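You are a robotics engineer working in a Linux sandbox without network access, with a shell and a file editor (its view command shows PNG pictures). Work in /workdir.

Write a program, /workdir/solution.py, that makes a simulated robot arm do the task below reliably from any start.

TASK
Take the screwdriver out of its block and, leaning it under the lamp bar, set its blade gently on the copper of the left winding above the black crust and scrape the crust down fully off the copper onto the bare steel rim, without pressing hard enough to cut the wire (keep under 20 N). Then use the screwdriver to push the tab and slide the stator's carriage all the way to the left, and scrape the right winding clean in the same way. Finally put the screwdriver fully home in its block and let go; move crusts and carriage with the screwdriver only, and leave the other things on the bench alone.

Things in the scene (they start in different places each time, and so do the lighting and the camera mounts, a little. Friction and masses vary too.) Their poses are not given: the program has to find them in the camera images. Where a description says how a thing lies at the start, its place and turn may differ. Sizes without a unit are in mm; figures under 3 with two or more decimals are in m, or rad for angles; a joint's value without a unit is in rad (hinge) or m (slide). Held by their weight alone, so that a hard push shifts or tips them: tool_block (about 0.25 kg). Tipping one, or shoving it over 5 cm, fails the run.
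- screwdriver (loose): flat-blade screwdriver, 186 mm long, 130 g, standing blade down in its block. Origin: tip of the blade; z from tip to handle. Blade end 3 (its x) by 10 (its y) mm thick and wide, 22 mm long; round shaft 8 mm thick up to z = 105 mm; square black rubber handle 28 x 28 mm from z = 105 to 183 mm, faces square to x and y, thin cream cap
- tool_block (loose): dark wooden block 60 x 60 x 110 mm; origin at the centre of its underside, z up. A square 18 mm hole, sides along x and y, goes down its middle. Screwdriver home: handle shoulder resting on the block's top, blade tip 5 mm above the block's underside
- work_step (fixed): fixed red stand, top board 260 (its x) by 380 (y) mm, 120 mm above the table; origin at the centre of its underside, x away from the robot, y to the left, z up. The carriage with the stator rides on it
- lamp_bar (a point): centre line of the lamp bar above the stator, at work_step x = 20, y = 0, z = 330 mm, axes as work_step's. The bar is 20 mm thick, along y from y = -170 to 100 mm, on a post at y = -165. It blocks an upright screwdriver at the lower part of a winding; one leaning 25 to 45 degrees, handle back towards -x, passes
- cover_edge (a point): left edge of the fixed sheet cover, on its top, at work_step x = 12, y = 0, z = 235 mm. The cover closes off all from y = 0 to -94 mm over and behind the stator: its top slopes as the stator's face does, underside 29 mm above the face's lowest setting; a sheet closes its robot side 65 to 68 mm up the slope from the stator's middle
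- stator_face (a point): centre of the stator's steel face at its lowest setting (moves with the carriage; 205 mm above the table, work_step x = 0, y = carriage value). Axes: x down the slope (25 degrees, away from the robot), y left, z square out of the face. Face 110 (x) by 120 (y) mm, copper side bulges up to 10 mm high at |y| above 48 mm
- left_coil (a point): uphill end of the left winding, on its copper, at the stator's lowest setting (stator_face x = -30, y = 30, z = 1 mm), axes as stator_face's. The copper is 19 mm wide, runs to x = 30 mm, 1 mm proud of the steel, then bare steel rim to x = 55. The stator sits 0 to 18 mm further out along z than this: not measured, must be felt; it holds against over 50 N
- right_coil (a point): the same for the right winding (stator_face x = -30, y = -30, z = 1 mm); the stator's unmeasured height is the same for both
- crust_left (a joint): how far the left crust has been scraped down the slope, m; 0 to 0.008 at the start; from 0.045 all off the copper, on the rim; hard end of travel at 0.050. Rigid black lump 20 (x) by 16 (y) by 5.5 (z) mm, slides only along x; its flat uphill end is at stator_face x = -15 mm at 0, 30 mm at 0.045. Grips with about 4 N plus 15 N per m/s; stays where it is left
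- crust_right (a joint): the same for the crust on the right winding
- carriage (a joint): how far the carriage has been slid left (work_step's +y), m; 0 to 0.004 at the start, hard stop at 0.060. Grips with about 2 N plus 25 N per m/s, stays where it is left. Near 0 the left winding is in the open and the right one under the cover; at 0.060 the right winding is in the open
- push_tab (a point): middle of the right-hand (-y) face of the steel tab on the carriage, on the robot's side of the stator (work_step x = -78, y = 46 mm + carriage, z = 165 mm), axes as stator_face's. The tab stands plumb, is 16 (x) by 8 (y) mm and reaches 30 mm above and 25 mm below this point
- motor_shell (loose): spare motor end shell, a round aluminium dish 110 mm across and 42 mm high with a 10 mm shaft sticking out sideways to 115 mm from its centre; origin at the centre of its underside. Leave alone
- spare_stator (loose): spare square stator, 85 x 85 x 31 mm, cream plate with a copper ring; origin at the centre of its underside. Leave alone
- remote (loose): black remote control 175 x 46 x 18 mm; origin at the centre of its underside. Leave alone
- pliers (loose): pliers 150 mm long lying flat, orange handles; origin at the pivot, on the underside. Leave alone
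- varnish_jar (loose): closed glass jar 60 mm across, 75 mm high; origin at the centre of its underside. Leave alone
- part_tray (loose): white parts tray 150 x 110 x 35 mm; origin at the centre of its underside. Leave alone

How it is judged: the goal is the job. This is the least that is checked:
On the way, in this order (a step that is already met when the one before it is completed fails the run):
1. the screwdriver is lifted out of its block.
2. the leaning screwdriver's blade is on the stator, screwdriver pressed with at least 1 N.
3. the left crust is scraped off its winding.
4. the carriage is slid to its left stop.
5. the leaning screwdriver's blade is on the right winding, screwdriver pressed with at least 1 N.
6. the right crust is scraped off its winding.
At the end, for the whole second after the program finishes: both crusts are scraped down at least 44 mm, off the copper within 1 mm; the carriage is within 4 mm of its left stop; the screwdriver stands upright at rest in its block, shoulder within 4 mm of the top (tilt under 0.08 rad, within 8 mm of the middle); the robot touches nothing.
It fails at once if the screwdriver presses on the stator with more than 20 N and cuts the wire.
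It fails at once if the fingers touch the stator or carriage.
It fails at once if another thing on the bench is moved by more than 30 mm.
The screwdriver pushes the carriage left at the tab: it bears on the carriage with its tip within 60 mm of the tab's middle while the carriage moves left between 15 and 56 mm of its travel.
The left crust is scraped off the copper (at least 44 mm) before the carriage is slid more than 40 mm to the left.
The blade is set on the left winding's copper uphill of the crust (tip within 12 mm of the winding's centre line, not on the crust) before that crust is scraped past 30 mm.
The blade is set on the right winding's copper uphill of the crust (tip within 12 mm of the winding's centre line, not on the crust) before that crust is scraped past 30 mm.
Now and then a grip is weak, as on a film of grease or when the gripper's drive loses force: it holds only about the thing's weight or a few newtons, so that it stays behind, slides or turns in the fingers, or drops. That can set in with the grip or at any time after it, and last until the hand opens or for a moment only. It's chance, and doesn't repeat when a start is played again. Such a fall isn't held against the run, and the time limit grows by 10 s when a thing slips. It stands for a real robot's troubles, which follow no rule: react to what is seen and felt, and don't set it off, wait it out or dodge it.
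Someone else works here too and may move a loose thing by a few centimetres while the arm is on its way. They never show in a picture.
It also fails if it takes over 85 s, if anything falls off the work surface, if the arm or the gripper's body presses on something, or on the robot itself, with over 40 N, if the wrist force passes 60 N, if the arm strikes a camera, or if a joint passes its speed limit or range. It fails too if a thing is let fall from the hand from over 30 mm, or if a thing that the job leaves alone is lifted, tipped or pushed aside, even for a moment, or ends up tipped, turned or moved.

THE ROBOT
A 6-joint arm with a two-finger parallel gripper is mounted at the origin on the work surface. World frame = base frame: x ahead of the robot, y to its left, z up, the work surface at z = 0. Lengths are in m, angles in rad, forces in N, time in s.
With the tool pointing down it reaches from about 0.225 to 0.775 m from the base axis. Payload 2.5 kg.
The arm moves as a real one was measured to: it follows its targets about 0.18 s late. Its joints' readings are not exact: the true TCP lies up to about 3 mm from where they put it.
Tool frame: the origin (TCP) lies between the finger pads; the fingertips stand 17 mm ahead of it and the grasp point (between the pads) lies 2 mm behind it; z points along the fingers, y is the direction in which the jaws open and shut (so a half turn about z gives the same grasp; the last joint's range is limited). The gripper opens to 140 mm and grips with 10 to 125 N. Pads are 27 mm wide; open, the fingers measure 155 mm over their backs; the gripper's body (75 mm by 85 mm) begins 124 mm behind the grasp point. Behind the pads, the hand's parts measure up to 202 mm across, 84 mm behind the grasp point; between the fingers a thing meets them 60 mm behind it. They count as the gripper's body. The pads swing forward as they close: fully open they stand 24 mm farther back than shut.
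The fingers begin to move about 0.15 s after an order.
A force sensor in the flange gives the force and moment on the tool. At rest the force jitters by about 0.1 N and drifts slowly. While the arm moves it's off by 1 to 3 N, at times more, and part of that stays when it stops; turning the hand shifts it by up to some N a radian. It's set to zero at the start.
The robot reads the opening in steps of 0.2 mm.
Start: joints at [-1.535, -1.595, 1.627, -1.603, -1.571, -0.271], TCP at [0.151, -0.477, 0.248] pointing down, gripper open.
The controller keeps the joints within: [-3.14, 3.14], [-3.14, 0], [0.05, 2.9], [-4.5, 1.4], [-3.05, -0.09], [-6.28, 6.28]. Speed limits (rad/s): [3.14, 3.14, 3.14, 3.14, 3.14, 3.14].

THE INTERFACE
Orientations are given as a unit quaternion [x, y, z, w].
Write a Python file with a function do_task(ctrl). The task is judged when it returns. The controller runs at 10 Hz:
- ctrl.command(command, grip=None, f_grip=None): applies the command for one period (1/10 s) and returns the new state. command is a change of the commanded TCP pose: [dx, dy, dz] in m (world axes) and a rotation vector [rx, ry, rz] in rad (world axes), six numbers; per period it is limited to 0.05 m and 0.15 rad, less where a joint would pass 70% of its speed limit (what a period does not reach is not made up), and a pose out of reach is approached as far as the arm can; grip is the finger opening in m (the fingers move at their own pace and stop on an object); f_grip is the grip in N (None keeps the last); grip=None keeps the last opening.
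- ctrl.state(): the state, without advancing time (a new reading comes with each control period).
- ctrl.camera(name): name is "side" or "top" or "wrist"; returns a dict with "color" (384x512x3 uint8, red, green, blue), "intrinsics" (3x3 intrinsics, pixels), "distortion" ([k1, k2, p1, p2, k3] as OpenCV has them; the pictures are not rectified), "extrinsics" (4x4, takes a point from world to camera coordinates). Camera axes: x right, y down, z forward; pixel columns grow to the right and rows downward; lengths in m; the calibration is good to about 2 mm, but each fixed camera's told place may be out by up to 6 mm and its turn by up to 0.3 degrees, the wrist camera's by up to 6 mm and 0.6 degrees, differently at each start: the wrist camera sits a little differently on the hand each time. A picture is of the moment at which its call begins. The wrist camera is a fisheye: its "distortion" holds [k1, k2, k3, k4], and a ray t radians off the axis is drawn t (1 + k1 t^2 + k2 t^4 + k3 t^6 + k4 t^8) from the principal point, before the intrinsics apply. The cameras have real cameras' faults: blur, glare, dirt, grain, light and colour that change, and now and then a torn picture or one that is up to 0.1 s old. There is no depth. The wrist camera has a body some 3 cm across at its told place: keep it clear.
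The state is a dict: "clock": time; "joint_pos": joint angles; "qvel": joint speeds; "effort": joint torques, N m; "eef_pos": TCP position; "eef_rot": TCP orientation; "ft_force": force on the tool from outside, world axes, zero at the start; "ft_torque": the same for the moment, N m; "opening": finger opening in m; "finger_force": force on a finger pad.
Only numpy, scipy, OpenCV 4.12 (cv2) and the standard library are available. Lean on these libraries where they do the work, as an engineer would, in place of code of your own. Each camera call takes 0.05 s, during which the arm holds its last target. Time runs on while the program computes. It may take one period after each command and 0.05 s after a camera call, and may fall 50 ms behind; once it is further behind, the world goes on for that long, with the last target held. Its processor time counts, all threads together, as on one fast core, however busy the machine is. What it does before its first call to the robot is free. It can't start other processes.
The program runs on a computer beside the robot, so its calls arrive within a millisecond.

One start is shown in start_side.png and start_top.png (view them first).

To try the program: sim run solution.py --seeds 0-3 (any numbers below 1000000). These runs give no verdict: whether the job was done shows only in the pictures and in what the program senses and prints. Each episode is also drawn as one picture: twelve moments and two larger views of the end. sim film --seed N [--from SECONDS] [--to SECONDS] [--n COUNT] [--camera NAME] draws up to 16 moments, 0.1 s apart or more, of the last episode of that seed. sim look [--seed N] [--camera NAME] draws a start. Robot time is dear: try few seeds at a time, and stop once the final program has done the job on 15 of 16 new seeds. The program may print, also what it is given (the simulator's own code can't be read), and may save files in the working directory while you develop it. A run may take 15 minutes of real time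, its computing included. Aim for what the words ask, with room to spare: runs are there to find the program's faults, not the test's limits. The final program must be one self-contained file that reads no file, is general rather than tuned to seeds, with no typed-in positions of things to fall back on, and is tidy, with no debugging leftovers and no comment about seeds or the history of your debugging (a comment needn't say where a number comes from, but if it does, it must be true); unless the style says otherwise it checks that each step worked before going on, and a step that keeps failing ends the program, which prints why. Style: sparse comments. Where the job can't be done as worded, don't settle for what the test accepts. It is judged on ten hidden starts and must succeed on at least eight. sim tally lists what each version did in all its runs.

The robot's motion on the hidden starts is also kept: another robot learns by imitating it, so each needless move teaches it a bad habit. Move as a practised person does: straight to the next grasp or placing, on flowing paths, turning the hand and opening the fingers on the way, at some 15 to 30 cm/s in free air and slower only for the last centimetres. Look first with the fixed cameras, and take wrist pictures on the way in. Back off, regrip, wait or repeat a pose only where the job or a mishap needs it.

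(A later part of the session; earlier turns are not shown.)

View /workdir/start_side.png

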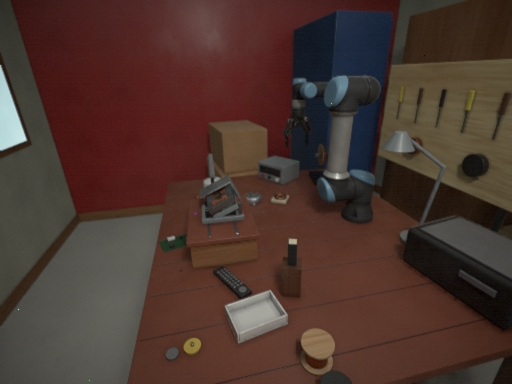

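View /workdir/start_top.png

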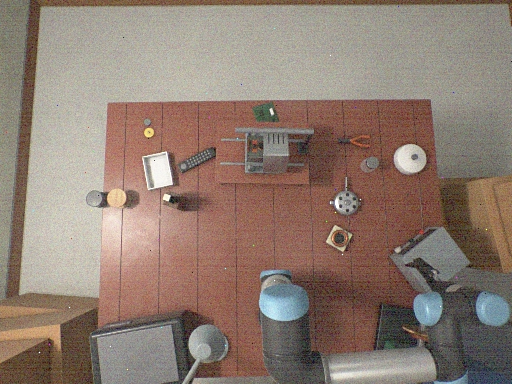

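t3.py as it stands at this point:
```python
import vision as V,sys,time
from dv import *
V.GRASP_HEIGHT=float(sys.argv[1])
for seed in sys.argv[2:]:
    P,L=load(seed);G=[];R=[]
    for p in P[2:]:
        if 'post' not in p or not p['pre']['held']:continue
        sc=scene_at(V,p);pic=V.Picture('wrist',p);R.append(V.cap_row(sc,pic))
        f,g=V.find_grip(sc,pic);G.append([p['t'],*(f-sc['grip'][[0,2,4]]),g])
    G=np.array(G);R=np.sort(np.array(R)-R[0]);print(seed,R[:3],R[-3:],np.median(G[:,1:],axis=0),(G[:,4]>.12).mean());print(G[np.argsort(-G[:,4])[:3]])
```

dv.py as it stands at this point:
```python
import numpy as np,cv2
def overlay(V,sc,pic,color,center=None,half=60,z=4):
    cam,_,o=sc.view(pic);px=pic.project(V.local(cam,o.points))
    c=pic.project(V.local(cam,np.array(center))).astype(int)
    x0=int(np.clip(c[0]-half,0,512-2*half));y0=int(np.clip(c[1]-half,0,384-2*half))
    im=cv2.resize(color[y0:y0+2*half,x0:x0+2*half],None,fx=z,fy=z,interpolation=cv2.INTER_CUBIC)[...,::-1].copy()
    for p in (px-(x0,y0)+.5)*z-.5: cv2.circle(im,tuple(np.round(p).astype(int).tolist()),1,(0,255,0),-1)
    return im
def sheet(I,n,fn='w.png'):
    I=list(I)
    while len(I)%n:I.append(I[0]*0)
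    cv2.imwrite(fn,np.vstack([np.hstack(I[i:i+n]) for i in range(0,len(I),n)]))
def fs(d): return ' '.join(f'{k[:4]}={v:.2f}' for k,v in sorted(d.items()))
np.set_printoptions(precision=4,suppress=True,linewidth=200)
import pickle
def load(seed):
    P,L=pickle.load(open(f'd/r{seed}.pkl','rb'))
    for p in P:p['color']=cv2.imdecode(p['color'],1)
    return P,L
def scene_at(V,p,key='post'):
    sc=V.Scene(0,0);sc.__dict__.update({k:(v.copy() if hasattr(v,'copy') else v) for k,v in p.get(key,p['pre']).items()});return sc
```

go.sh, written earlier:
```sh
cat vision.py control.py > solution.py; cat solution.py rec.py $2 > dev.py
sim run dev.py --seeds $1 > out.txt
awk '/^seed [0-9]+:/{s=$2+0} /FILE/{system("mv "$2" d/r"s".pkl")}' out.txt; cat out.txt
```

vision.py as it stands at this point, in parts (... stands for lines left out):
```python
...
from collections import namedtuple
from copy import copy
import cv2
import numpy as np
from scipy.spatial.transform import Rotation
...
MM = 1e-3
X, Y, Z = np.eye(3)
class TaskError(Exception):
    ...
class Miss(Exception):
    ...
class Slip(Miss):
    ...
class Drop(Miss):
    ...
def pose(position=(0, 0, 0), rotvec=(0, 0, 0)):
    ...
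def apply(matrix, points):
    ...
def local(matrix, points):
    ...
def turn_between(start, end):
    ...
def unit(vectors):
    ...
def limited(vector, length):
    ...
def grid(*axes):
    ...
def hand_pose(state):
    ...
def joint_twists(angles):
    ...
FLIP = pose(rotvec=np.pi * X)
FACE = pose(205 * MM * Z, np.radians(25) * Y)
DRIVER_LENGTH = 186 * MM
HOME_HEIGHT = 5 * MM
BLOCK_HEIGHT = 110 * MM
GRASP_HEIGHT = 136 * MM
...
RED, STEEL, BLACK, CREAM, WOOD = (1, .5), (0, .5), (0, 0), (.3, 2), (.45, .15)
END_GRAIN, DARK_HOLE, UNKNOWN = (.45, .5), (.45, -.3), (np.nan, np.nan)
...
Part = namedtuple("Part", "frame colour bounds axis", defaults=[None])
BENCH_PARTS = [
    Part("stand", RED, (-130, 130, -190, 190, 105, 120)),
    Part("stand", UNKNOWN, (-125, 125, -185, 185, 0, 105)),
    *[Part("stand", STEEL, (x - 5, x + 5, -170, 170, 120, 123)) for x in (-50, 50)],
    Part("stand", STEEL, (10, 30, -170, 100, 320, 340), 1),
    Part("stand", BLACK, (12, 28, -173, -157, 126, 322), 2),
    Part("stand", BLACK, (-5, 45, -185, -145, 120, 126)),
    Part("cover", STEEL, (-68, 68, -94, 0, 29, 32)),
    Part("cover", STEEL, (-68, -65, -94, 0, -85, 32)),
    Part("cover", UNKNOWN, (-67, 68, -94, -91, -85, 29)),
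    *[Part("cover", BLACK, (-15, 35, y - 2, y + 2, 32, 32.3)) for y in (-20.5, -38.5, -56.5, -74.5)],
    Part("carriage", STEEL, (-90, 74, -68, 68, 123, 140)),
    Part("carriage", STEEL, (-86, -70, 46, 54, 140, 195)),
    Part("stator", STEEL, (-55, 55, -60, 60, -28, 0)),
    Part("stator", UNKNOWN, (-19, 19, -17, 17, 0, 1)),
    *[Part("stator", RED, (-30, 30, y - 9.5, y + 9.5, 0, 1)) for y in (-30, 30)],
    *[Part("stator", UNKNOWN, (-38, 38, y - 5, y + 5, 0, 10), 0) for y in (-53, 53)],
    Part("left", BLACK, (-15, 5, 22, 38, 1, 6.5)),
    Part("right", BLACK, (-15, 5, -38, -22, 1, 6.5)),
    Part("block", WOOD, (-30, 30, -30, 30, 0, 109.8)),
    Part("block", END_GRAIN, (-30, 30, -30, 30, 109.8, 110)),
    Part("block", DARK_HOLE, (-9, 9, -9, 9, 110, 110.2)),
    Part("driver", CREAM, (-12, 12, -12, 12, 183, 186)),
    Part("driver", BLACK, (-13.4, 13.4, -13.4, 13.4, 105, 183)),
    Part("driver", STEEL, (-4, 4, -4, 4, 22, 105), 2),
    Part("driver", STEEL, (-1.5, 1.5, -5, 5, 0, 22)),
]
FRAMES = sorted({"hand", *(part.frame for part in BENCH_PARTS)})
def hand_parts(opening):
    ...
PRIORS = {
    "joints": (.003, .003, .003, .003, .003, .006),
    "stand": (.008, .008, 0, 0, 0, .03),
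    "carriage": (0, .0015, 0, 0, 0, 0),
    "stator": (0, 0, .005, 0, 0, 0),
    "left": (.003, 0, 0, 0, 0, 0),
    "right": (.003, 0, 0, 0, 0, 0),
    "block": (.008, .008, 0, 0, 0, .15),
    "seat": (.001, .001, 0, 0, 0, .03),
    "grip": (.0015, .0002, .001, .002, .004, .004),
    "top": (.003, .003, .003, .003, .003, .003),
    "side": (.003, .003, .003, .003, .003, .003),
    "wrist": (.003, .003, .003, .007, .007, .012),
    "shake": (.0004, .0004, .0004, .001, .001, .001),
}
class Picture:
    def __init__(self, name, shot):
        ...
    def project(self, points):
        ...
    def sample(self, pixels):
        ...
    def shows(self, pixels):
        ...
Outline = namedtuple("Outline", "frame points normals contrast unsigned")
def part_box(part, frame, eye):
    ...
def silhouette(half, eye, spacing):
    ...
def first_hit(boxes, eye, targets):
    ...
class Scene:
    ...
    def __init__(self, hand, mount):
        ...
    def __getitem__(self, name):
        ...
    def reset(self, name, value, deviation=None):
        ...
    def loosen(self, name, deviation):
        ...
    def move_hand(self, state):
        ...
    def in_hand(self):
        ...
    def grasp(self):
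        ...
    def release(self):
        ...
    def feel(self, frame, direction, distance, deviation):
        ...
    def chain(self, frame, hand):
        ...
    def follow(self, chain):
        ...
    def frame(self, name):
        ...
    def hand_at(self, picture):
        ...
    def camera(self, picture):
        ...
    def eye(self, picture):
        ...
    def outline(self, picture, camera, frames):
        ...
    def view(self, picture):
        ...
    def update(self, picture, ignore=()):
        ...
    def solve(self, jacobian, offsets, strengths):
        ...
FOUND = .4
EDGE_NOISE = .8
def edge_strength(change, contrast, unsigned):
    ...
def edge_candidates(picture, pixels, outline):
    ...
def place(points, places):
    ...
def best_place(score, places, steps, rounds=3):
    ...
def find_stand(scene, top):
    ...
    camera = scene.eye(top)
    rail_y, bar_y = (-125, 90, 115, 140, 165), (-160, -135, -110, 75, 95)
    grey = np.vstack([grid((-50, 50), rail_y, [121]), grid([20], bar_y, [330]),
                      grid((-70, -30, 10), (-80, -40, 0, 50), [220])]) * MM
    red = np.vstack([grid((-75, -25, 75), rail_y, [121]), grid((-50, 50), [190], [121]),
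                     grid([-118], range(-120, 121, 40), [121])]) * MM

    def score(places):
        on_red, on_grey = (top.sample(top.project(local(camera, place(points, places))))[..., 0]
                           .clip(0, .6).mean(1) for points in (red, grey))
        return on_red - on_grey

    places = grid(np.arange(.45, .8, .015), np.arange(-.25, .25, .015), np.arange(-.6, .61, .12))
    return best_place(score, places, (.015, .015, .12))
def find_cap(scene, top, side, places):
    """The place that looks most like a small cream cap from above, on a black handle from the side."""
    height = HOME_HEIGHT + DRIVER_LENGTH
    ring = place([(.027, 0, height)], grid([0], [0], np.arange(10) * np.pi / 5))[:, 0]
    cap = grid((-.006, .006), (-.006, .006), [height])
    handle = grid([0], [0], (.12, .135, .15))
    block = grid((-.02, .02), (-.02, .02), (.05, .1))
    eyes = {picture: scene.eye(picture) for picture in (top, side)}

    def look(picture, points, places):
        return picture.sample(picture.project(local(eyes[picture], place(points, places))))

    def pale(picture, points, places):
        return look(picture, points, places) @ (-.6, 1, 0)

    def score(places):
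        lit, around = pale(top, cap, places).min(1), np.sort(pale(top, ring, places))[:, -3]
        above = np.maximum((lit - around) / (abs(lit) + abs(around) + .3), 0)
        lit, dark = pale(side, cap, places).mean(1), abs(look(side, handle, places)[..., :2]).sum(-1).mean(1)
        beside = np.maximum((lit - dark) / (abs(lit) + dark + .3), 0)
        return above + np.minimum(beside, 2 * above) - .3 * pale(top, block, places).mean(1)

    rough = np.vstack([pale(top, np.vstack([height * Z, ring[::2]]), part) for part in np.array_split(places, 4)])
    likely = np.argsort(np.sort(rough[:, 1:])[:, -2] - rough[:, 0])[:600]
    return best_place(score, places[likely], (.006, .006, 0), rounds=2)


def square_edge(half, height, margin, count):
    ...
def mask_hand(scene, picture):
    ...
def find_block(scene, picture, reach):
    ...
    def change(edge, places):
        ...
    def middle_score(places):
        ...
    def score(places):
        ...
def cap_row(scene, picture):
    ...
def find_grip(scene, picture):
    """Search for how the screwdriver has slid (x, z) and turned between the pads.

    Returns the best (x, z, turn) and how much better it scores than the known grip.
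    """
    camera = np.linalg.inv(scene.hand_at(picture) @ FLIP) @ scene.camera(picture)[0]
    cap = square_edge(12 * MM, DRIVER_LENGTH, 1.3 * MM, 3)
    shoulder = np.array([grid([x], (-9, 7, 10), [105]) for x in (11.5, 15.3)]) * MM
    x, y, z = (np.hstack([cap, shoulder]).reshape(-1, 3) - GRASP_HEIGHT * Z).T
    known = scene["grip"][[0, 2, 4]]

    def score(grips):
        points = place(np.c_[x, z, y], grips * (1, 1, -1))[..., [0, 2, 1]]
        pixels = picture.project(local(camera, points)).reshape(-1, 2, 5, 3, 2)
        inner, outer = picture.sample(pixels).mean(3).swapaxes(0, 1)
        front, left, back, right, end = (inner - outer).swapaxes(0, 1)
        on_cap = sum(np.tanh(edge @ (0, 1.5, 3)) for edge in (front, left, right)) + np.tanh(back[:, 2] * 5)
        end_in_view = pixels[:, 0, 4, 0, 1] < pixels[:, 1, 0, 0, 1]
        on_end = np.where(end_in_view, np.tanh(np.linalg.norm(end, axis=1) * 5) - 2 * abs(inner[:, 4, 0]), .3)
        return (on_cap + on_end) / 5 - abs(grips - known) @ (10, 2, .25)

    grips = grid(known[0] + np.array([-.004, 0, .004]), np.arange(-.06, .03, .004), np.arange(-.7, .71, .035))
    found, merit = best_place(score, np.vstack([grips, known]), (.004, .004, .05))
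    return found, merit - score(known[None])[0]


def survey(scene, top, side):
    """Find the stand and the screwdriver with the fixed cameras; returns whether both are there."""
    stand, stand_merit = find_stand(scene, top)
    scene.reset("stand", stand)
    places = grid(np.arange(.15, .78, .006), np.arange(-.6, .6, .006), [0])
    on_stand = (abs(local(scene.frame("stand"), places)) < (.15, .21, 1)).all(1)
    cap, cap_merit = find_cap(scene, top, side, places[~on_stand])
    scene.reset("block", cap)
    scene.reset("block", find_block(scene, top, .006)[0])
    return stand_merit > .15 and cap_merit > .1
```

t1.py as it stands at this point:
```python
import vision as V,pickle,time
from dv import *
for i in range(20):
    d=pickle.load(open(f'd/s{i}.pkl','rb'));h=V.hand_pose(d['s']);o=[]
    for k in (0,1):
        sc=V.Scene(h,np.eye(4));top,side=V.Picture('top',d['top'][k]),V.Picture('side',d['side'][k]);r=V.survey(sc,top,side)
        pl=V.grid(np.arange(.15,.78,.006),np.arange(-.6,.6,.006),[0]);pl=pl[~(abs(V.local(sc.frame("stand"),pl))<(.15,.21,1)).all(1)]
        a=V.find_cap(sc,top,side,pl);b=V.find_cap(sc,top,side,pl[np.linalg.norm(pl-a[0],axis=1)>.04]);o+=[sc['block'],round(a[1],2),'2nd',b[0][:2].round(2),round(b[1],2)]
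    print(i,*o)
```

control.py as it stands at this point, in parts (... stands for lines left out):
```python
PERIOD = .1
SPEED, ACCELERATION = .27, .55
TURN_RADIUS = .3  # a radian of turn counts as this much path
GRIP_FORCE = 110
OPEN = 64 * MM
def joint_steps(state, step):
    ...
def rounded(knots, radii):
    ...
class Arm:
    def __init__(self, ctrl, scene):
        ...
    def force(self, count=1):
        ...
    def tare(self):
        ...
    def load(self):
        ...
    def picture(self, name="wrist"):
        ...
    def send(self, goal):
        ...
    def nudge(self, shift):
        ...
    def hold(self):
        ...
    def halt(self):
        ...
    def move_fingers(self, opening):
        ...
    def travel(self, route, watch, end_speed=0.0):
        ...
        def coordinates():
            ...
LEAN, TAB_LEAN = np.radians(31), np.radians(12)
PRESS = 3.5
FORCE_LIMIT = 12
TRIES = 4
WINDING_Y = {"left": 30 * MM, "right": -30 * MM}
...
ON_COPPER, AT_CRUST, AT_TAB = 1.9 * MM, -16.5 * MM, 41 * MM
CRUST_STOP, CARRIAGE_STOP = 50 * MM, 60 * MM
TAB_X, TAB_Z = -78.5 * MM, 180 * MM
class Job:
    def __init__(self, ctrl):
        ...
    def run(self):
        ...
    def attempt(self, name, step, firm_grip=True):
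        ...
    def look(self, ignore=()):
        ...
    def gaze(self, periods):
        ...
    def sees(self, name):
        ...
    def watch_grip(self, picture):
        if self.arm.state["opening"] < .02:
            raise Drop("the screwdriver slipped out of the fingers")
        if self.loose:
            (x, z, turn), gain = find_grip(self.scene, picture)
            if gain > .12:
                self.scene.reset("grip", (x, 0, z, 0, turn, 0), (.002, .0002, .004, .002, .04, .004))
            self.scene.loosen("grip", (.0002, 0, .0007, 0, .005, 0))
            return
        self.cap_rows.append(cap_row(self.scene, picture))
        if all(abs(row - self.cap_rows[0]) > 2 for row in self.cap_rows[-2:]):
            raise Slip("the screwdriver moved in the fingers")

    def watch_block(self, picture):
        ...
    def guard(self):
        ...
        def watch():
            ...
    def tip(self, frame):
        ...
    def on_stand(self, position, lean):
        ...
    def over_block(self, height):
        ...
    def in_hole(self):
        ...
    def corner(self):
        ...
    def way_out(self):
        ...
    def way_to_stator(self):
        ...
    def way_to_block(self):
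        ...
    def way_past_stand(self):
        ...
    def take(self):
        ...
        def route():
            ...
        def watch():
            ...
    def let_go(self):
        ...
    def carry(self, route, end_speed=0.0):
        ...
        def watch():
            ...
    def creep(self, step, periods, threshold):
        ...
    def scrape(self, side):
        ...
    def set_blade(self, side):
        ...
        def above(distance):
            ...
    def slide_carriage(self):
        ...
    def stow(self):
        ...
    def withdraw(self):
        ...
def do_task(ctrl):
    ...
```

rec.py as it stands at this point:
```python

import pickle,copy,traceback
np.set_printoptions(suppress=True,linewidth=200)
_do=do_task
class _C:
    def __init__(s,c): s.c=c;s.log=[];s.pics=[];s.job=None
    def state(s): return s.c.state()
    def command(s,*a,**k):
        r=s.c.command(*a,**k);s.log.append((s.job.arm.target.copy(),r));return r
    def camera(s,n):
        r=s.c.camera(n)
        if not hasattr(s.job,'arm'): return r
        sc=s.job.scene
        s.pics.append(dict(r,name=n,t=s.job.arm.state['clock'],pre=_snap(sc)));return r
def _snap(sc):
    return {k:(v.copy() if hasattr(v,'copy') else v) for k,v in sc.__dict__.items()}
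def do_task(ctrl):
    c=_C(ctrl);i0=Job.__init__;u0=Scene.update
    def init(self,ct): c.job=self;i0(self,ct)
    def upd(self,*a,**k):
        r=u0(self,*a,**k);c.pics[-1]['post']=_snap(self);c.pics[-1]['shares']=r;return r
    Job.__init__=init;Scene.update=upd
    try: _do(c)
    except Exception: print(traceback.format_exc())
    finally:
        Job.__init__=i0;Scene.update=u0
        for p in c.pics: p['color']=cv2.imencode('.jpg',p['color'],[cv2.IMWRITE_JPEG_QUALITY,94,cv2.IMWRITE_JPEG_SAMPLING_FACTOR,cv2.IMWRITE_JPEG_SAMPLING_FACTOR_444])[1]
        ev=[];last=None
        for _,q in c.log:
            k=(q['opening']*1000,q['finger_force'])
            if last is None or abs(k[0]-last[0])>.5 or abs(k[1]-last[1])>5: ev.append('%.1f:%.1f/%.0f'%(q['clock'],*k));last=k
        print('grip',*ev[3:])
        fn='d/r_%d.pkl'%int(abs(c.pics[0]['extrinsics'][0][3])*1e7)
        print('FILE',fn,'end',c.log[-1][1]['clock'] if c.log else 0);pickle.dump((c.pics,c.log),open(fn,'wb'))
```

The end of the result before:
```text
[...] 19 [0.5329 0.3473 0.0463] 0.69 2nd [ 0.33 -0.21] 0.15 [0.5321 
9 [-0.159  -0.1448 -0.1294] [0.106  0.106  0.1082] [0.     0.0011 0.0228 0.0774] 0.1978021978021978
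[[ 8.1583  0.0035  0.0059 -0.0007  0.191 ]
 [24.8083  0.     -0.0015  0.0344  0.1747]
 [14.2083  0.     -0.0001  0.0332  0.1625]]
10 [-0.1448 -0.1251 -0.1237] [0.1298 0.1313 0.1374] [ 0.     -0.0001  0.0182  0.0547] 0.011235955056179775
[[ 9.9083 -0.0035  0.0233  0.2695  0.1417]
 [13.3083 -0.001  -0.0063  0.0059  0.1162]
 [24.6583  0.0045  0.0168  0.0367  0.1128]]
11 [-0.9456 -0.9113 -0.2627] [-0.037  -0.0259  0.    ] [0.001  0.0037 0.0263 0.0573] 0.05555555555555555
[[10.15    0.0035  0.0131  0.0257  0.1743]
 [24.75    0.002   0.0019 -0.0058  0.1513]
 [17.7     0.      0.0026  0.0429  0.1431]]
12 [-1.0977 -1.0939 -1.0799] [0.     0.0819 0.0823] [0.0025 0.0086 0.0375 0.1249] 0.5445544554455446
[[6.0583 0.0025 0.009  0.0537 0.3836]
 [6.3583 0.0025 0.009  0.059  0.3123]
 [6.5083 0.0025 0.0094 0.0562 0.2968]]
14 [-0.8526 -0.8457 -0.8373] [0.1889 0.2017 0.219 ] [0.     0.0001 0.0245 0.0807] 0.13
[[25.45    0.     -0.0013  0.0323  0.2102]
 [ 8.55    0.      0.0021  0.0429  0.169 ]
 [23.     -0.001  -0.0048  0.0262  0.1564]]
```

```bash
cd /workdir; python3 - <<'E'
s=open('vision.py').read()
s=s.replace("    shoulder = np.array([grid","    cap[1, :3] += np.array([.3, 0, -3]) * MM\n    shoulder = np.array([grid")
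open('vision.py','w').write(s)
E
sed -i 's/if gain > .12/if gain > .2/' control.py; python3 t3.py .146 9 10 11 12 14 | grep -v '^ '
cat > t4.py <<'E'
import pickle,types
from dv import *
src=open('vision.py').read().replace("        return above + np.min","        if len(places)==270: LAST[:]=[above,beside,pale(top, block, places).mean(1),dark,np.maximum(look(side,handle,places)[...,0],0).mean(1),places]\n        return above + np.min")
V=types.ModuleType('V');V.LAST=[];exec(src,V.__dict__)
for i in range(20):
    d=pickle.load(open(f'd/s{i}.pkl','rb'));h=V.hand_pose(d['s']);o=[]
    sc=V.Scene(h,np.eye(4));top,side=V.Picture('top',d['top'][0]),V.Picture('side',d['side'][0]);r=V.survey(sc,top,side)
    pl=V.grid(np.arange(.15,.78,.006),np.arange(-.6,.6,.006),[0]);pl=pl[~(abs(V.local(sc.frame("stand"),pl))<(.15,.21,1)).all(1)]
    for k in range(3):
        a=V.find_cap(sc,top,side,pl);j=np.argmin(abs(V.LAST[-1]-a[0]).sum(1));o+=[a[0][:2].round(2),np.round([x[j] for x in V.LAST[:-1]],2),'|'];pl=pl[np.linalg.norm(pl-a[0],axis=1)>.04]
    print(i,*o)
E
python3 t4.py
```

```text
9 [-0.159  -0.1448 -0.1294] [0.106  0.106  0.1082] [0.     0.0012 0.0203 0.0242] 0.0
[[24.8083  0.     -0.001   0.0313  0.1054]
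10 [-0.1448 -0.1251 -0.1237] [0.1298 0.1313 0.1374] [ 0.     -0.0004  0.0125  0.0169] 0.02247191011235955
[[ 9.9083  0.0045  0.0198  0.022   0.1665]
11 [-0.9456 -0.9113 -0.2627] [-0.037  -0.0259  0.    ] [0.     0.0015 0.0187 0.0193] 0.022222222222222223
[[10.15    0.0025  0.0121  0.0132  0.2038]
12 [-1.0977 -1.0939 -1.0799] [0.     0.0819 0.0823] [0.002  0.0086 0.0382 0.0772] 0.19801980198019803
[[ 6.0583  0.0025  0.009   0.0537  0.2324]
14 [-0.8526 -0.8457 -0.8373] [0.1889 0.2017 0.219 ] [0.     0.0001 0.0188 0.0187] 0.01
[[25.45    0.     -0.001   0.0313  0.1364]
0 [ 0.43 -0.31] [0.5  0.38 0.46 0.46 0.05] | [0.74 0.48] [0.26 0.   0.62 0.95 0.35] | [ 0.32 -0.17] [0.26 0.   0.69 1.12 0.31] |
1 [ 0.54 -0.33] [0.38 0.38 0.61 0.45 0.09] | [ 0.32 -0.21] [0.28 0.   0.54 0.78 0.25] | [ 0.37 -0.22] [0.31 0.   0.64 1.27 0.29] |
2 [ 0.44 -0.25] [0.43 0.27 0.57 0.42 0.02] | [ 0.36 -0.08] [0.32 0.   0.5  1.28 0.54] | [ 0.31 -0.07] [0.31 0.   0.65 1.31 0.56] |
3 [ 0.4  -0.29] [0.46 0.32 0.52 0.64 0.18] | [0.2  0.05] [0.16 0.29 0.81 1.12 0.14] | [ 0.37 -0.07] [0.29 0.   0.72 1.88 0.96] |
4 [ 0.4 -0.3] [0.45 0.   0.46 0.92 0.16] | [ 0.33 -0.14] [0.3  0.   0.66 1.45 0.74] | [ 0.27 -0.15] [0.26 0.   0.62 1.41 0.74] |
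5 [0.35 0.39] [0.34 0.39 0.59 0.62 0.04] | [ 0.34 -0.17] [0.29 0.   0.63 1.49 0.5 ] | [ 0.39 -0.18] [0.29 0.   0.73 1.72 0.74] |
6 [0.44 0.31] [0.43 0.39 0.63 0.7  0.04] | [0.19 0.05] [0.16 0.31 0.83 0.93 0.09] | [0.74 0.48] [0.32 0.   0.51 2.25 1.01] |
7 [ 0.39 -0.41] [0.49 0.42 0.39 0.51 0.02] | [ 0.37 -0.18] [0.33 0.   0.61 1.23 0.45] | [ 0.34 -0.22] [0.28 0.   0.54 0.98 0.13] |
8 [0.37 0.45] [0.33 0.49 0.5  0.54 0.01] | [0.2  0.05] [0.15 0.35 0.81 0.85 0.1 ] | [ 0.76 -0.26] [0.34 0.   0.49 1.25 0.58] |
9 [0.45 0.4 ] [0.19 0.39 0.62 0.42 0.  ] | [ 0.34 -0.18] [0.26 0.   0.44 0.92 0.16] | [ 0.3  -0.21] [0.19 0.   0.42 0.88 0.17] |
10 [ 0.53 -0.26] [0.47 0.07 0.52 0.97 0.05] | [ 0.37 -0.23] [0.34 0.   0.53 1.06 0.19] | [ 0.41 -0.27] [0.29 0.   0.48 1.09 0.3 ] |
11 [0.32 0.29] [0.25 0.27 0.67 0.55 0.06] | [ 0.35 -0.17] [0.19 0.   0.6  1.09 0.4 ] | [ 0.29 -0.17] [0.18 0.   0.61 1.19 0.5 ] |
12 [ 0.5  -0.35] [0.39 0.36 0.47 0.41 0.06] | [ 0.38 -0.2 ] [0.27 0.   0.5  1.36 0.  ] | [ 0.32 -0.2 ] [0.25 0.   0.47 0.76 0.12] |
13 [ 0.59 -0.29] [0.36 0.   0.52 1.05 0.  ] | [0.2  0.06] [0.11 0.24 0.71 0.92 0.13] | [ 0.35 -0.17] [0.24 0.   0.57 1.1  0.46] |
14 [0.54 0.41] [0.24 0.46 0.72 0.47 0.01] | [ 0.33 -0.16] [0.24 0.   0.45 1.15 0.4 ] | [ 0.31 -0.22] [0.2  0.   0.54 0.95 0.2 ] |
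15 [0.45 0.32] [0.36 0.56 0.68 0.32 0.04] | [ 0.3  -0.16] [0.28 0.   0.35 1.17 0.54] | [ 0.35 -0.19] [0.23 0.   0.4  0.7  0.09] |
16 [ 0.54 -0.31] [0.35 0.   0.42 0.93 0.16] | [ 0.36 -0.2 ] [0.32 0.   0.46 1.17 0.33] | [ 0.31 -0.22] [0.26 0.   0.43 0.96 0.29] |
17 [0.47 0.34] [0.38 0.43 0.62 0.57 0.04] | [0.19 0.06] [0.2  0.23 0.85 1.06 0.12] | [0.78 0.5 ] [0.31 0.   0.59 1.63 0.79] |
18 [0.4  0.41] [0.34 0.39 0.55 0.51 0.  ] | [ 0.37 -0.15] [0.27 0.   0.59 1.2  0.46] | [ 0.39 -0.23] [0.19 0.   0.48 1.02 0.31] |
19 [0.54 0.35] [0.38 0.53 0.74 0.57 0.02] | [ 0.33 -0.21] [0.32 0.   0.54 1.31 0.25] | [ 0.36 -0.25] [0.3  0.   0.49 1.53 0.25] |
```

```bash
cd /workdir; python3 - <<'E'
s=open('vision.py').read()
a=s.index("    def score(places):\n        lit, around");b=s.index("    rough = np.vstack([pale")
s=s[:a]+'''    def contrast(lit, dark):
        return np.maximum((lit - dark) / (abs(lit) + abs(dark) + .3), 0)

    def score(places):
        redness, brightness, _ = abs(look(side, handle, places)).mean(1).T
        above = contrast(pale(top, cap, places).min(1), np.sort(pale(top, ring, places))[:, -2])
        beside = contrast(pale(side, cap, places).mean(1), brightness + redness)
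        return above + np.minimum(beside, 2 * above) - .3 * (redness + look(top, block, places)[..., 1].mean(1))

'''+s[b:]
s=s.replace("[(.027, 0, height)], grid([0], [0], np.arange(10) * np.pi / 5)","[(.024, 0, height)], grid([0], [0], np.arange(20) * np.pi / 10)").replace("ring[::2]","ring[::4]").replace("cap_merit > .1","cap_merit > 0")
open('vision.py','w').write(s)
E
python3 t1.py | cut -c1-62; python3 - <<'E'
s=open('/workdir/rec.py').read()
s=s.replace("    Job.__init__=init;","""    f0=Scene.feel;h0=Job.way_out
    def feel(self,*a): print('touch %.1f'%c.job.arm.state['clock'],(c.job.tip('stator')*1000).round(1),'crust',self['left'].round(4),self['right'].round(4),'h',self['stator'].round(4));f0(self,*a)
    def wo(self):
        r=h0(self)
        if r:print('  leave %.1f'%self.arm.state['clock'],(self.tip('stator' if len(r)==1 else 'stand')*1000).round(1))
        return r
    Scene.feel=feel;Job.way_out=wo
    Job.__init__=init;""").replace("Job.__init__=i0;","Scene.feel=f0;Job.way_out=h0;Job.__init__=i0;")
open('/workdir/rec.py','w').write(s)
E
sed -i 's/; cat out.txt/; grep -v -e printed: -e drawn out.txt | sed "s\/(forces.*limit)\/\/"; cat out.txt >> all.txt/' go.sh; sh go.sh 10,13,16,0,1,5
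```

```text
0 [ 0.4264 -0.3131  0.175 ] 0.61 2nd [ 0.28 -0.2 ] -0.16 [ 0.4
1 [ 0.5381 -0.3352 -0.075 ] 0.49 2nd [ 0.17 -0.52] -0.17 [ 0.5
2 [ 0.4354 -0.249  -0.439 ] 0.35 2nd [ 0.54 -0.23] -0.17 [ 0.4
3 [ 0.3994 -0.2906 -0.3177] 0.42 2nd [ 0.18 -0.59] -0.24 [ 0.3
4 [ 0.3998 -0.2996 -0.3677] 0.13 2nd [ 0.16 -0.59] -0.19 [ 0.3
5 [ 0.3499  0.3934 -0.3427] 0.51 2nd [ 0.27 -0.45] -0.14 [ 0.3
6 [ 0.4429  0.3083 -0.15  ] 0.53 2nd [ 0.27 -0.46] -0.03 [ 0.4
7 [ 0.3863 -0.4076  0.2463] 0.64 2nd [0.73 0.48] -0.12 [ 0.386
8 [ 0.3679  0.4534 -0.1213] 0.6 2nd [ 0.27 -0.46] 0.0 [ 0.3679
9 [0.4425 0.3979 0.3427] 0.3 2nd [ 0.37 -0.22] -0.1 [0.4425 0.
10 [ 0.5303 -0.2647 -0.0463] 0.24 2nd [ 0.27 -0.45] -0.12 [ 0.
11 [ 0.3188  0.2944 -0.2677] 0.25 2nd [ 0.31 -0.59] -0.2 [ 0.3
12 [ 0.4984 -0.3499 -0.2963] 0.5 2nd [ 0.33 -0.22] -0.19 [ 0.4
13 [ 0.5906 -0.2902 -0.3677] 0.13 2nd [ 0.57 -0.19] -0.17 [ 0.
14 [0.5366 0.414  0.1963] 0.44 2nd [ 0.27 -0.45] -0.11 [0.5366
15 [ 0.45    0.3191 -0.1463] 0.65 2nd [ 0.27 -0.45] -0.09 [ 0.
16 [ 0.5381 -0.3135  0.3677] 0.1 2nd [ 0.18 -0.58] -0.18 [ 0.5
17 [0.465  0.3465 0.125 ] 0.53 2nd [ 0.62 -0.4 ] -0.16 [0.4646
18 [0.4005 0.4091 0.0713] 0.49 2nd [ 0.51 -0.21] -0.19 [0.4005
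19 [0.5329 0.3473 0.0463] 0.55 2nd [ 0.28 -0.45] -0.07 [0.5321
seed 10: ran (3.1 s)
  peaks : {'wrist_N': 1.32, 'joint_speed': 0.13}
    Traceback (most recent call last):
      File "/workdir/dev.py", line 1122, in do_task
        try: _do(c)
             ~~~^^^
      File "/workdir/dev.py", line 1089, in do_task
        Job(ctrl).run()
        ~~~~~~~~~~~~~^^
      File "/workdir/dev.py", line 782, in run
        self.attempt("scraping the left winding", lambda: self.scrape("left"))
        ~~~~~~~~~~~~^^^^^^^^^^^^^^^^^^^^^^^^^^^^^^^^^^^^^^^^^^^^^^^^^^^^^^^^^^
      File "/workdir/dev.py", line 795, in attempt
        self.take()
        ~~~~~~~~~^^
      File "/workdir/dev.py", line 951, in take
        arm.travel(route, watch)
        ~~~~~~~~~~^^^^^^^^^^^^^^
      File "/workdir/dev.py", line 750, in travel
        watch()
        ~~~~~^^
      File "/workdir/dev.py", line 946, in watch
        guard()
        ~~~~~^^
      File "/workdir/dev.py", line 863, in watch
        self.look()
        ~~~~~~~~~^^
      File "/workdir/dev.py", line 813, in look
        self.watch_block(picture)
        ~~~~~~~~~~~~~~~~^^^^^^^^^
      File "/workdir/dev.py", line 847, in watch_block
        found, merit, known_merit = find_block(scene, picture, .066)
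                                    ~~~~~~~~~~^^^^^^^^^^^^^^^^^^^^^^
      File "/workdir/dev.py", line 550, in find_block
        picture = mask_hand(scene, picture)
      File "/workdir/dev.py", line 537, in mask_hand
        masked = copy(picture)
    TypeError: 'module' object is not callable. Did you mean: 'copy.copy(...)'?
    
    grip 0.7:63.9/0
    FILE d/r_367378.pkl end 1.75
seed 13: ran (2.65 s)
  peaks : {'wrist_N': 1.74, 'joint_speed': 0.17}
    Traceback (most recent call last):
      File "/workdir/dev.py", line 1122, in do_task
        try: _do(c)
             ~~~^^^
      File "/workdir/dev.py", line 1089, in do_task
        Job(ctrl).run()
        ~~~~~~~~~~~~~^^
      File "/workdir/dev.py", line 782, in run
        self.attempt("scraping the left winding", lambda: self.scrape("left"))
        ~~~~~~~~~~~~^^^^^^^^^^^^^^^^^^^^^^^^^^^^^^^^^^^^^^^^^^^^^^^^^^^^^^^^^^
      File "/workdir/dev.py", line 795, in attempt
        self.take()
        ~~~~~~~~~^^
      File "/workdir/dev.py", line 951, in take
        arm.travel(route, watch)
        ~~~~~~~~~~^^^^^^^^^^^^^^
      File "/workdir/dev.py", line 750, in travel
        watch()
        ~~~~~^^
      File "/workdir/dev.py", line 946, in watch
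        guard()
        ~~~~~^^
      File "/workdir/dev.py", line 863, in watch
        self.look()
        ~~~~~~~~~^^
      File "/workdir/dev.py", line 813, in look
        self.watch_block(picture)
        ~~~~~~~~~~~~~~~~^^^^^^^^^
      File "/workdir/dev.py", line 847, in watch_block
        found, merit, known_merit = find_block(scene, picture, .066)
                                    ~~~~~~~~~~^^^^^^^^^^^^^^^^^^^^^^
      File "/workdir/dev.py", line 550, in find_block
        picture = mask_hand(scene, picture)
      File "/workdir/dev.py", line 537, in mask_hand
        masked = copy(picture)
    TypeError: 'module' object is not callable. Did you mean: 'copy.copy(...)'?
    
    grip 0.7:63.9/0
    FILE d/r_723586.pkl end 1.3
seed 16: ran (2.65 s)
  peaks : {'wrist_N': 1.32, 'joint_speed': 0.13}
    Traceback (most recent call last):
      File "/workdir/dev.py", line 1122, in do_task
        try: _do(c)
             ~~~^^^
      File "/workdir/dev.py", line 1089, in do_task
        Job(ctrl).run()
        ~~~~~~~~~~~~~^^
      File "/workdir/dev.py", line 782, in run
        self.attempt("scraping the left winding", lambda: self.scrape("left"))
        ~~~~~~~~~~~~^^^^^^^^^^^^^^^^^^^^^^^^^^^^^^^^^^^^^^^^^^^^^^^^^^^^^^^^^^
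      File "/workdir/dev.py", line 795, in attempt
        self.take()
        ~~~~~~~~~^^
      File "/workdir/dev.py", line 951, in take
        arm.travel(route, watch)
        ~~~~~~~~~~^^^^^^^^^^^^^^
      File "/workdir/dev.py", line 750, in travel
        watch()
        ~~~~~^^
      File "/workdir/dev.py", line 946, in watch
        guard()
        ~~~~~^^
      File "/workdir/dev.py", line 863, in watch
        self.look()
        ~~~~~~~~~^^
      File "/workdir/dev.py", line 813, in look
        self.watch_block(picture)
        ~~~~~~~~~~~~~~~~^^^^^^^^^
      File "/workdir/dev.py", line 847, in watch_block
        found, merit, known_merit = find_block(scene, picture, .066)
                                    ~~~~~~~~~~^^^^^^^^^^^^^^^^^^^^^^
      File "/workdir/dev.py", line 550, in find_block
        picture = mask_hand(scene, picture)
      File "/workdir/dev.py", line 537, in mask_hand
        masked = copy(picture)
    TypeError: 'module' object is not callable. Did you mean: 'copy.copy(...)'?
    
    grip 0.7:63.9/0
    FILE d/r_858107.pkl end 1.3
seed 0: ran (1.6 s)
  peaks : {'wrist_N': 0.32, 'joint_speed': 0.01}
    Traceback (most recent call last):
      File "/workdir/dev.py", line 1122, in do_task
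        try: _do(c)
             ~~~^^^
      File "/workdir/dev.py", line 1089, in do_task
        Job(ctrl).run()
        ~~~~~~~~~~~~~^^
      File "/workdir/dev.py", line 782, in run
        self.attempt("scraping the left winding", lambda: self.scrape("left"))
        ~~~~~~~~~~~~^^^^^^^^^^^^^^^^^^^^^^^^^^^^^^^^^^^^^^^^^^^^^^^^^^^^^^^^^^
      File "/workdir/dev.py", line 795, in attempt
        self.take()
        ~~~~~~~~~^^
      File "/workdir/dev.py", line 951, in take
        arm.travel(route, watch)
        ~~~~~~~~~~^^^^^^^^^^^^^^
      File "/workdir/dev.py", line 750, in travel
        watch()
        ~~~~~^^
      File "/workdir/dev.py", line 946, in watch
        guard()
        ~~~~~^^
      File "/workdir/dev.py", line 863, in watch
        self.look()
        ~~~~~~~~~^^
      File "/workdir/dev.py", line 813, in look
        self.watch_block(picture)
        ~~~~~~~~~~~~~~~~^^^^^^^^^
      File "/workdir/dev.py", line 847, in watch_block
        found, merit, known_merit = find_block(scene, picture, .066)
                                    ~~~~~~~~~~^^^^^^^^^^^^^^^^^^^^^^
      File "/workdir/dev.py", line 550, in find_block
        picture = mask_hand(scene, picture)
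      File "/workdir/dev.py", line 537, in mask_hand
        masked = copy(picture)
    TypeError: 'module' object is not callable. Did you mean: 'copy.copy(...)'?
    
    grip
    FILE d/r_567348.pkl end 0.25
seed 1: ran (2.5 s)
  peaks : {'wrist_N': 1.45, 'joint_speed': 0.14}
    Traceback (most recent call last):
      File "/workdir/dev.py", line 1122, in do_task
        try: _do(c)
             ~~~^^^
      File "/workdir/dev.py", line 1089, in do_task
        Job(ctrl).run()
        ~~~~~~~~~~~~~^^
      File "/workdir/dev.py", line 782, in run
        self.attempt("scraping the left winding", lambda: self.scrape("left"))
        ~~~~~~~~~~~~^^^^^^^^^^^^^^^^^^^^^^^^^^^^^^^^^^^^^^^^^^^^^^^^^^^^^^^^^^
      File "/workdir/dev.py", line 795, in attempt
        self.take()
        ~~~~~~~~~^^
      File "/workdir/dev.py", line 951, in take
        arm.travel(route, watch)
        ~~~~~~~~~~^^^^^^^^^^^^^^
      File "/workdir/dev.py", line 750, in travel
        watch()
        ~~~~~^^
      File "/workdir/dev.py", line 946, in watch
        guard()
        ~~~~~^^
      File "/workdir/dev.py", line 863, in watch
        self.look()
        ~~~~~~~~~^^
      File "/workdir/dev.py", line 813, in look
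        self.watch_block(picture)
        ~~~~~~~~~~~~~~~~^^^^^^^^^
      File "/workdir/dev.py", line 847, in watch_block
        found, merit, known_merit = find_block(scene, picture, .066)
                                    ~~~~~~~~~~^^^^^^^^^^^^^^^^^^^^^^
      File "/workdir/dev.py", line 550, in find_block
        picture = mask_hand(scene, picture)
      File "/workdir/dev.py", line 537, in mask_hand
        masked = copy(picture)
    TypeError: 'module' object is not callable. Did you mean: 'copy.copy(...)'?
    
    grip 0.7:63.9/0
    FILE d/r_788172.pkl end 1.15
seed 5: ran (4.15 s)
  peaks : {'wrist_N': 1.82, 'joint_speed': 0.3}
    Traceback (most recent call last):
      File "/workdir/dev.py", line 1122, in do_task
        try: _do(c)
             ~~~^^^
      File "/workdir/dev.py", line 1089, in do_task
        Job(ctrl).run()
        ~~~~~~~~~~~~~^^
      File "/workdir/dev.py", line 782, in run
        self.attempt("scraping the left winding", lambda: self.scrape("left"))
        ~~~~~~~~~~~~^^^^^^^^^^^^^^^^^^^^^^^^^^^^^^^^^^^^^^^^^^^^^^^^^^^^^^^^^^
      File "/workdir/dev.py", line 795, in attempt
        self.take()
        ~~~~~~~~~^^
      File "/workdir/dev.py", line 951, in take
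        arm.travel(route, watch)
        ~~~~~~~~~~^^^^^^^^^^^^^^
      File "/workdir/dev.py", line 750, in travel
        watch()
        ~~~~~^^
      File "/workdir/dev.py", line 946, in watch
        guard()
        ~~~~~^^
      File "/workdir/dev.py", line 863, in watch
        self.look()
        ~~~~~~~~~^^
      File "/workdir/dev.py", line 813, in look
        self.watch_block(picture)
        ~~~~~~~~~~~~~~~~^^^^^^^^^
      File "/workdir/dev.py", line 847, in watch_block
        found, merit, known_merit = find_block(scene, picture, .066)
                                    ~~~~~~~~~~^^^^^^^^^^^^^^^^^^^^^^
      File "/workdir/dev.py", line 550, in find_block
        picture = mask_hand(scene, picture)
      File "/workdir/dev.py", line 537, in mask_hand
        masked = copy(picture)
    TypeError: 'module' object is not callable. Did you mean: 'copy.copy(...)'?
    
    grip 0.7:63.9/0
    FILE d/r_618591.pkl end 2.8
6 run
```

```bash
cd /workdir; sed -i 's/import pickle,copy,/import pickle,/' rec.py; sed -i 's/cap_merit > 0$/cap_merit > -.1/' vision.py; sh go.sh 10; grep -q Traceback out.txt || sh go.sh 13,16,0,1,5
```

```text
seed 10: ran (33.34 s, 0.14 s of it while the program computed)
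  peaks : {'wrist_N': 10.41, 'joint_speed': 0.37}
    touch 9.4 [-22.1  29.5   2. ] crust 0.0023 0.004 h 0.0111
      leave 13.2 [35.  29.6  1.4]
      leave 17.4 [-80.2 101.7 179.7]
    touch 20.5 [-22.  -30.2   2.1] crust 0.0479 0.0026 h 0.0115
      leave 24.3 [ 35.  -29.8   1.6]
    Both windings are scraped and the screwdriver is home.
    grip 0.7:63.9/0 4.4:54.0/0 4.5:29.2/0 4.6:26.6/107 30.6:36.5/0 30.7:61.3/0 30.8:63.9/0
    FILE d/r_367378.pkl end 31.85
1 run
seed 13: ran (32.99 s, 0.14 s of it while the program computed)
  peaks : {'wrist_N': 10.56, 'joint_speed': 0.38}
    touch 9.2 [-18.8  29.3  -1.5] crust -0.0006 0.004 h 0.005
      leave 12.8 [34.6 29.4 -1.1]
      leave 17.0 [-79.5 101.4 179.5]
    touch 20.4 [-19.5 -30.    0.4] crust 0.046 0.003 h 0.0039
      leave 24.1 [ 34.6 -29.7  -0.3]
    Both windings are scraped and the screwdriver is home.
    grip 0.7:63.9/0 3.5:54.0/0 3.6:29.2/0 3.7:26.6/107 30.2:36.5/0 30.4:61.3/0 30.4:63.9/0
    FILE d/r_723586.pkl end 31.5
seed 16: ran (32.17 s, 0.12 s of it while the program computed)
  peaks : {'wrist_N': 9.17, 'joint_speed': 0.37}
    touch 9.1 [-21.9  29.2   1.1] crust 0.0003 0.004 h 0.0103
      leave 12.6 [33.9 29.1  1. ]
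      leave 16.6 [-79.8 101.1 179.7]
    touch 19.9 [-19.2 -30.2   1.4] crust 0.0473 0.0059 h 0.0103
      leave 23.2 [ 33.8 -29.9   1.2]
    Both windings are scraped and the screwdriver is home.
    grip 0.7:63.9/0 4.0:54.0/0 4.0:29.2/0 4.2:26.4/107 29.4:36.3/0 29.6:61.3/0 29.6:63.9/0
    FILE d/r_858107.pkl end 30.7
seed 0: ran (31.74 s, 0.14 s of it while the program computed)
  peaks : {'wrist_N': 11.05, 'joint_speed': 0.37}
    touch 8.2 [-21.1  29.9   2.5] crust 0.0062 0.004 h 0.0106
      leave 11.9 [34.8 30.2  1.5]
      leave 16.1 [-80.  102.  179.8]
    touch 19.1 [-22.1 -30.    2.4] crust 0.0481 0.0036 h 0.0111
      leave 22.9 [ 35.  -29.5   1.5]
    Both windings are scraped and the screwdriver is home.
    grip 0.7:63.9/0 3.5:54.0/0 3.6:29.2/1 3.7:26.6/107 29.0:36.5/0 29.1:61.3/0 29.2:63.9/0
    FILE d/r_567348.pkl end 30.25
seed 1: ran (31.59 s, 0.14 s of it while the program computed)
  peaks : {'wrist_N': 10.16, 'joint_speed': 0.36}
    touch 8.8 [-20.7  29.7   1.1] crust 0.0039 0.004 h 0.0172
      leave 12.3 [33.9 29.9  1.3]
      leave 16.5 [-80.  101.3 180.2]
    touch 19.6 [-23.  -30.    1.9] crust 0.0477 0.0005 h 0.0173
      leave 22.9 [ 32.9 -29.6   1.5]
    Both windings are scraped and the screwdriver is home.
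    grip 0.7:63.9/0 3.6:54.0/0 3.8:29.2/0 3.9:26.6/107 28.9:36.5/0 28.9:61.3/0 29.1:63.9/0
    FILE d/r_788172.pkl end 30.1
seed 5: ran (34.38 s, 0.13 s of it while the program computed)
  peaks : {'wrist_N': 13.52, 'joint_speed': 0.38}
    touch 10.7 [-19.8  29.7   1.2] crust 0.0048 0.0036 h 0.0007
      leave 14.2 [34.2 29.8  0.5]
      leave 18.3 [-79.8 101.5 179.4]
    touch 21.6 [-22.6 -30.    1.2] crust 0.0471 -0.0005 h 0.0008
      leave 25.1 [ 34.1 -29.7   0.5]
    Both windings are scraped and the screwdriver is home.
    grip 0.7:63.9/0 5.2:54.0/0 5.2:29.2/0 5.3:26.6/107 31.6:36.5/0 31.8:61.5/0 31.9:63.9/0
    FILE d/r_618591.pkl end 32.9
5 run
```

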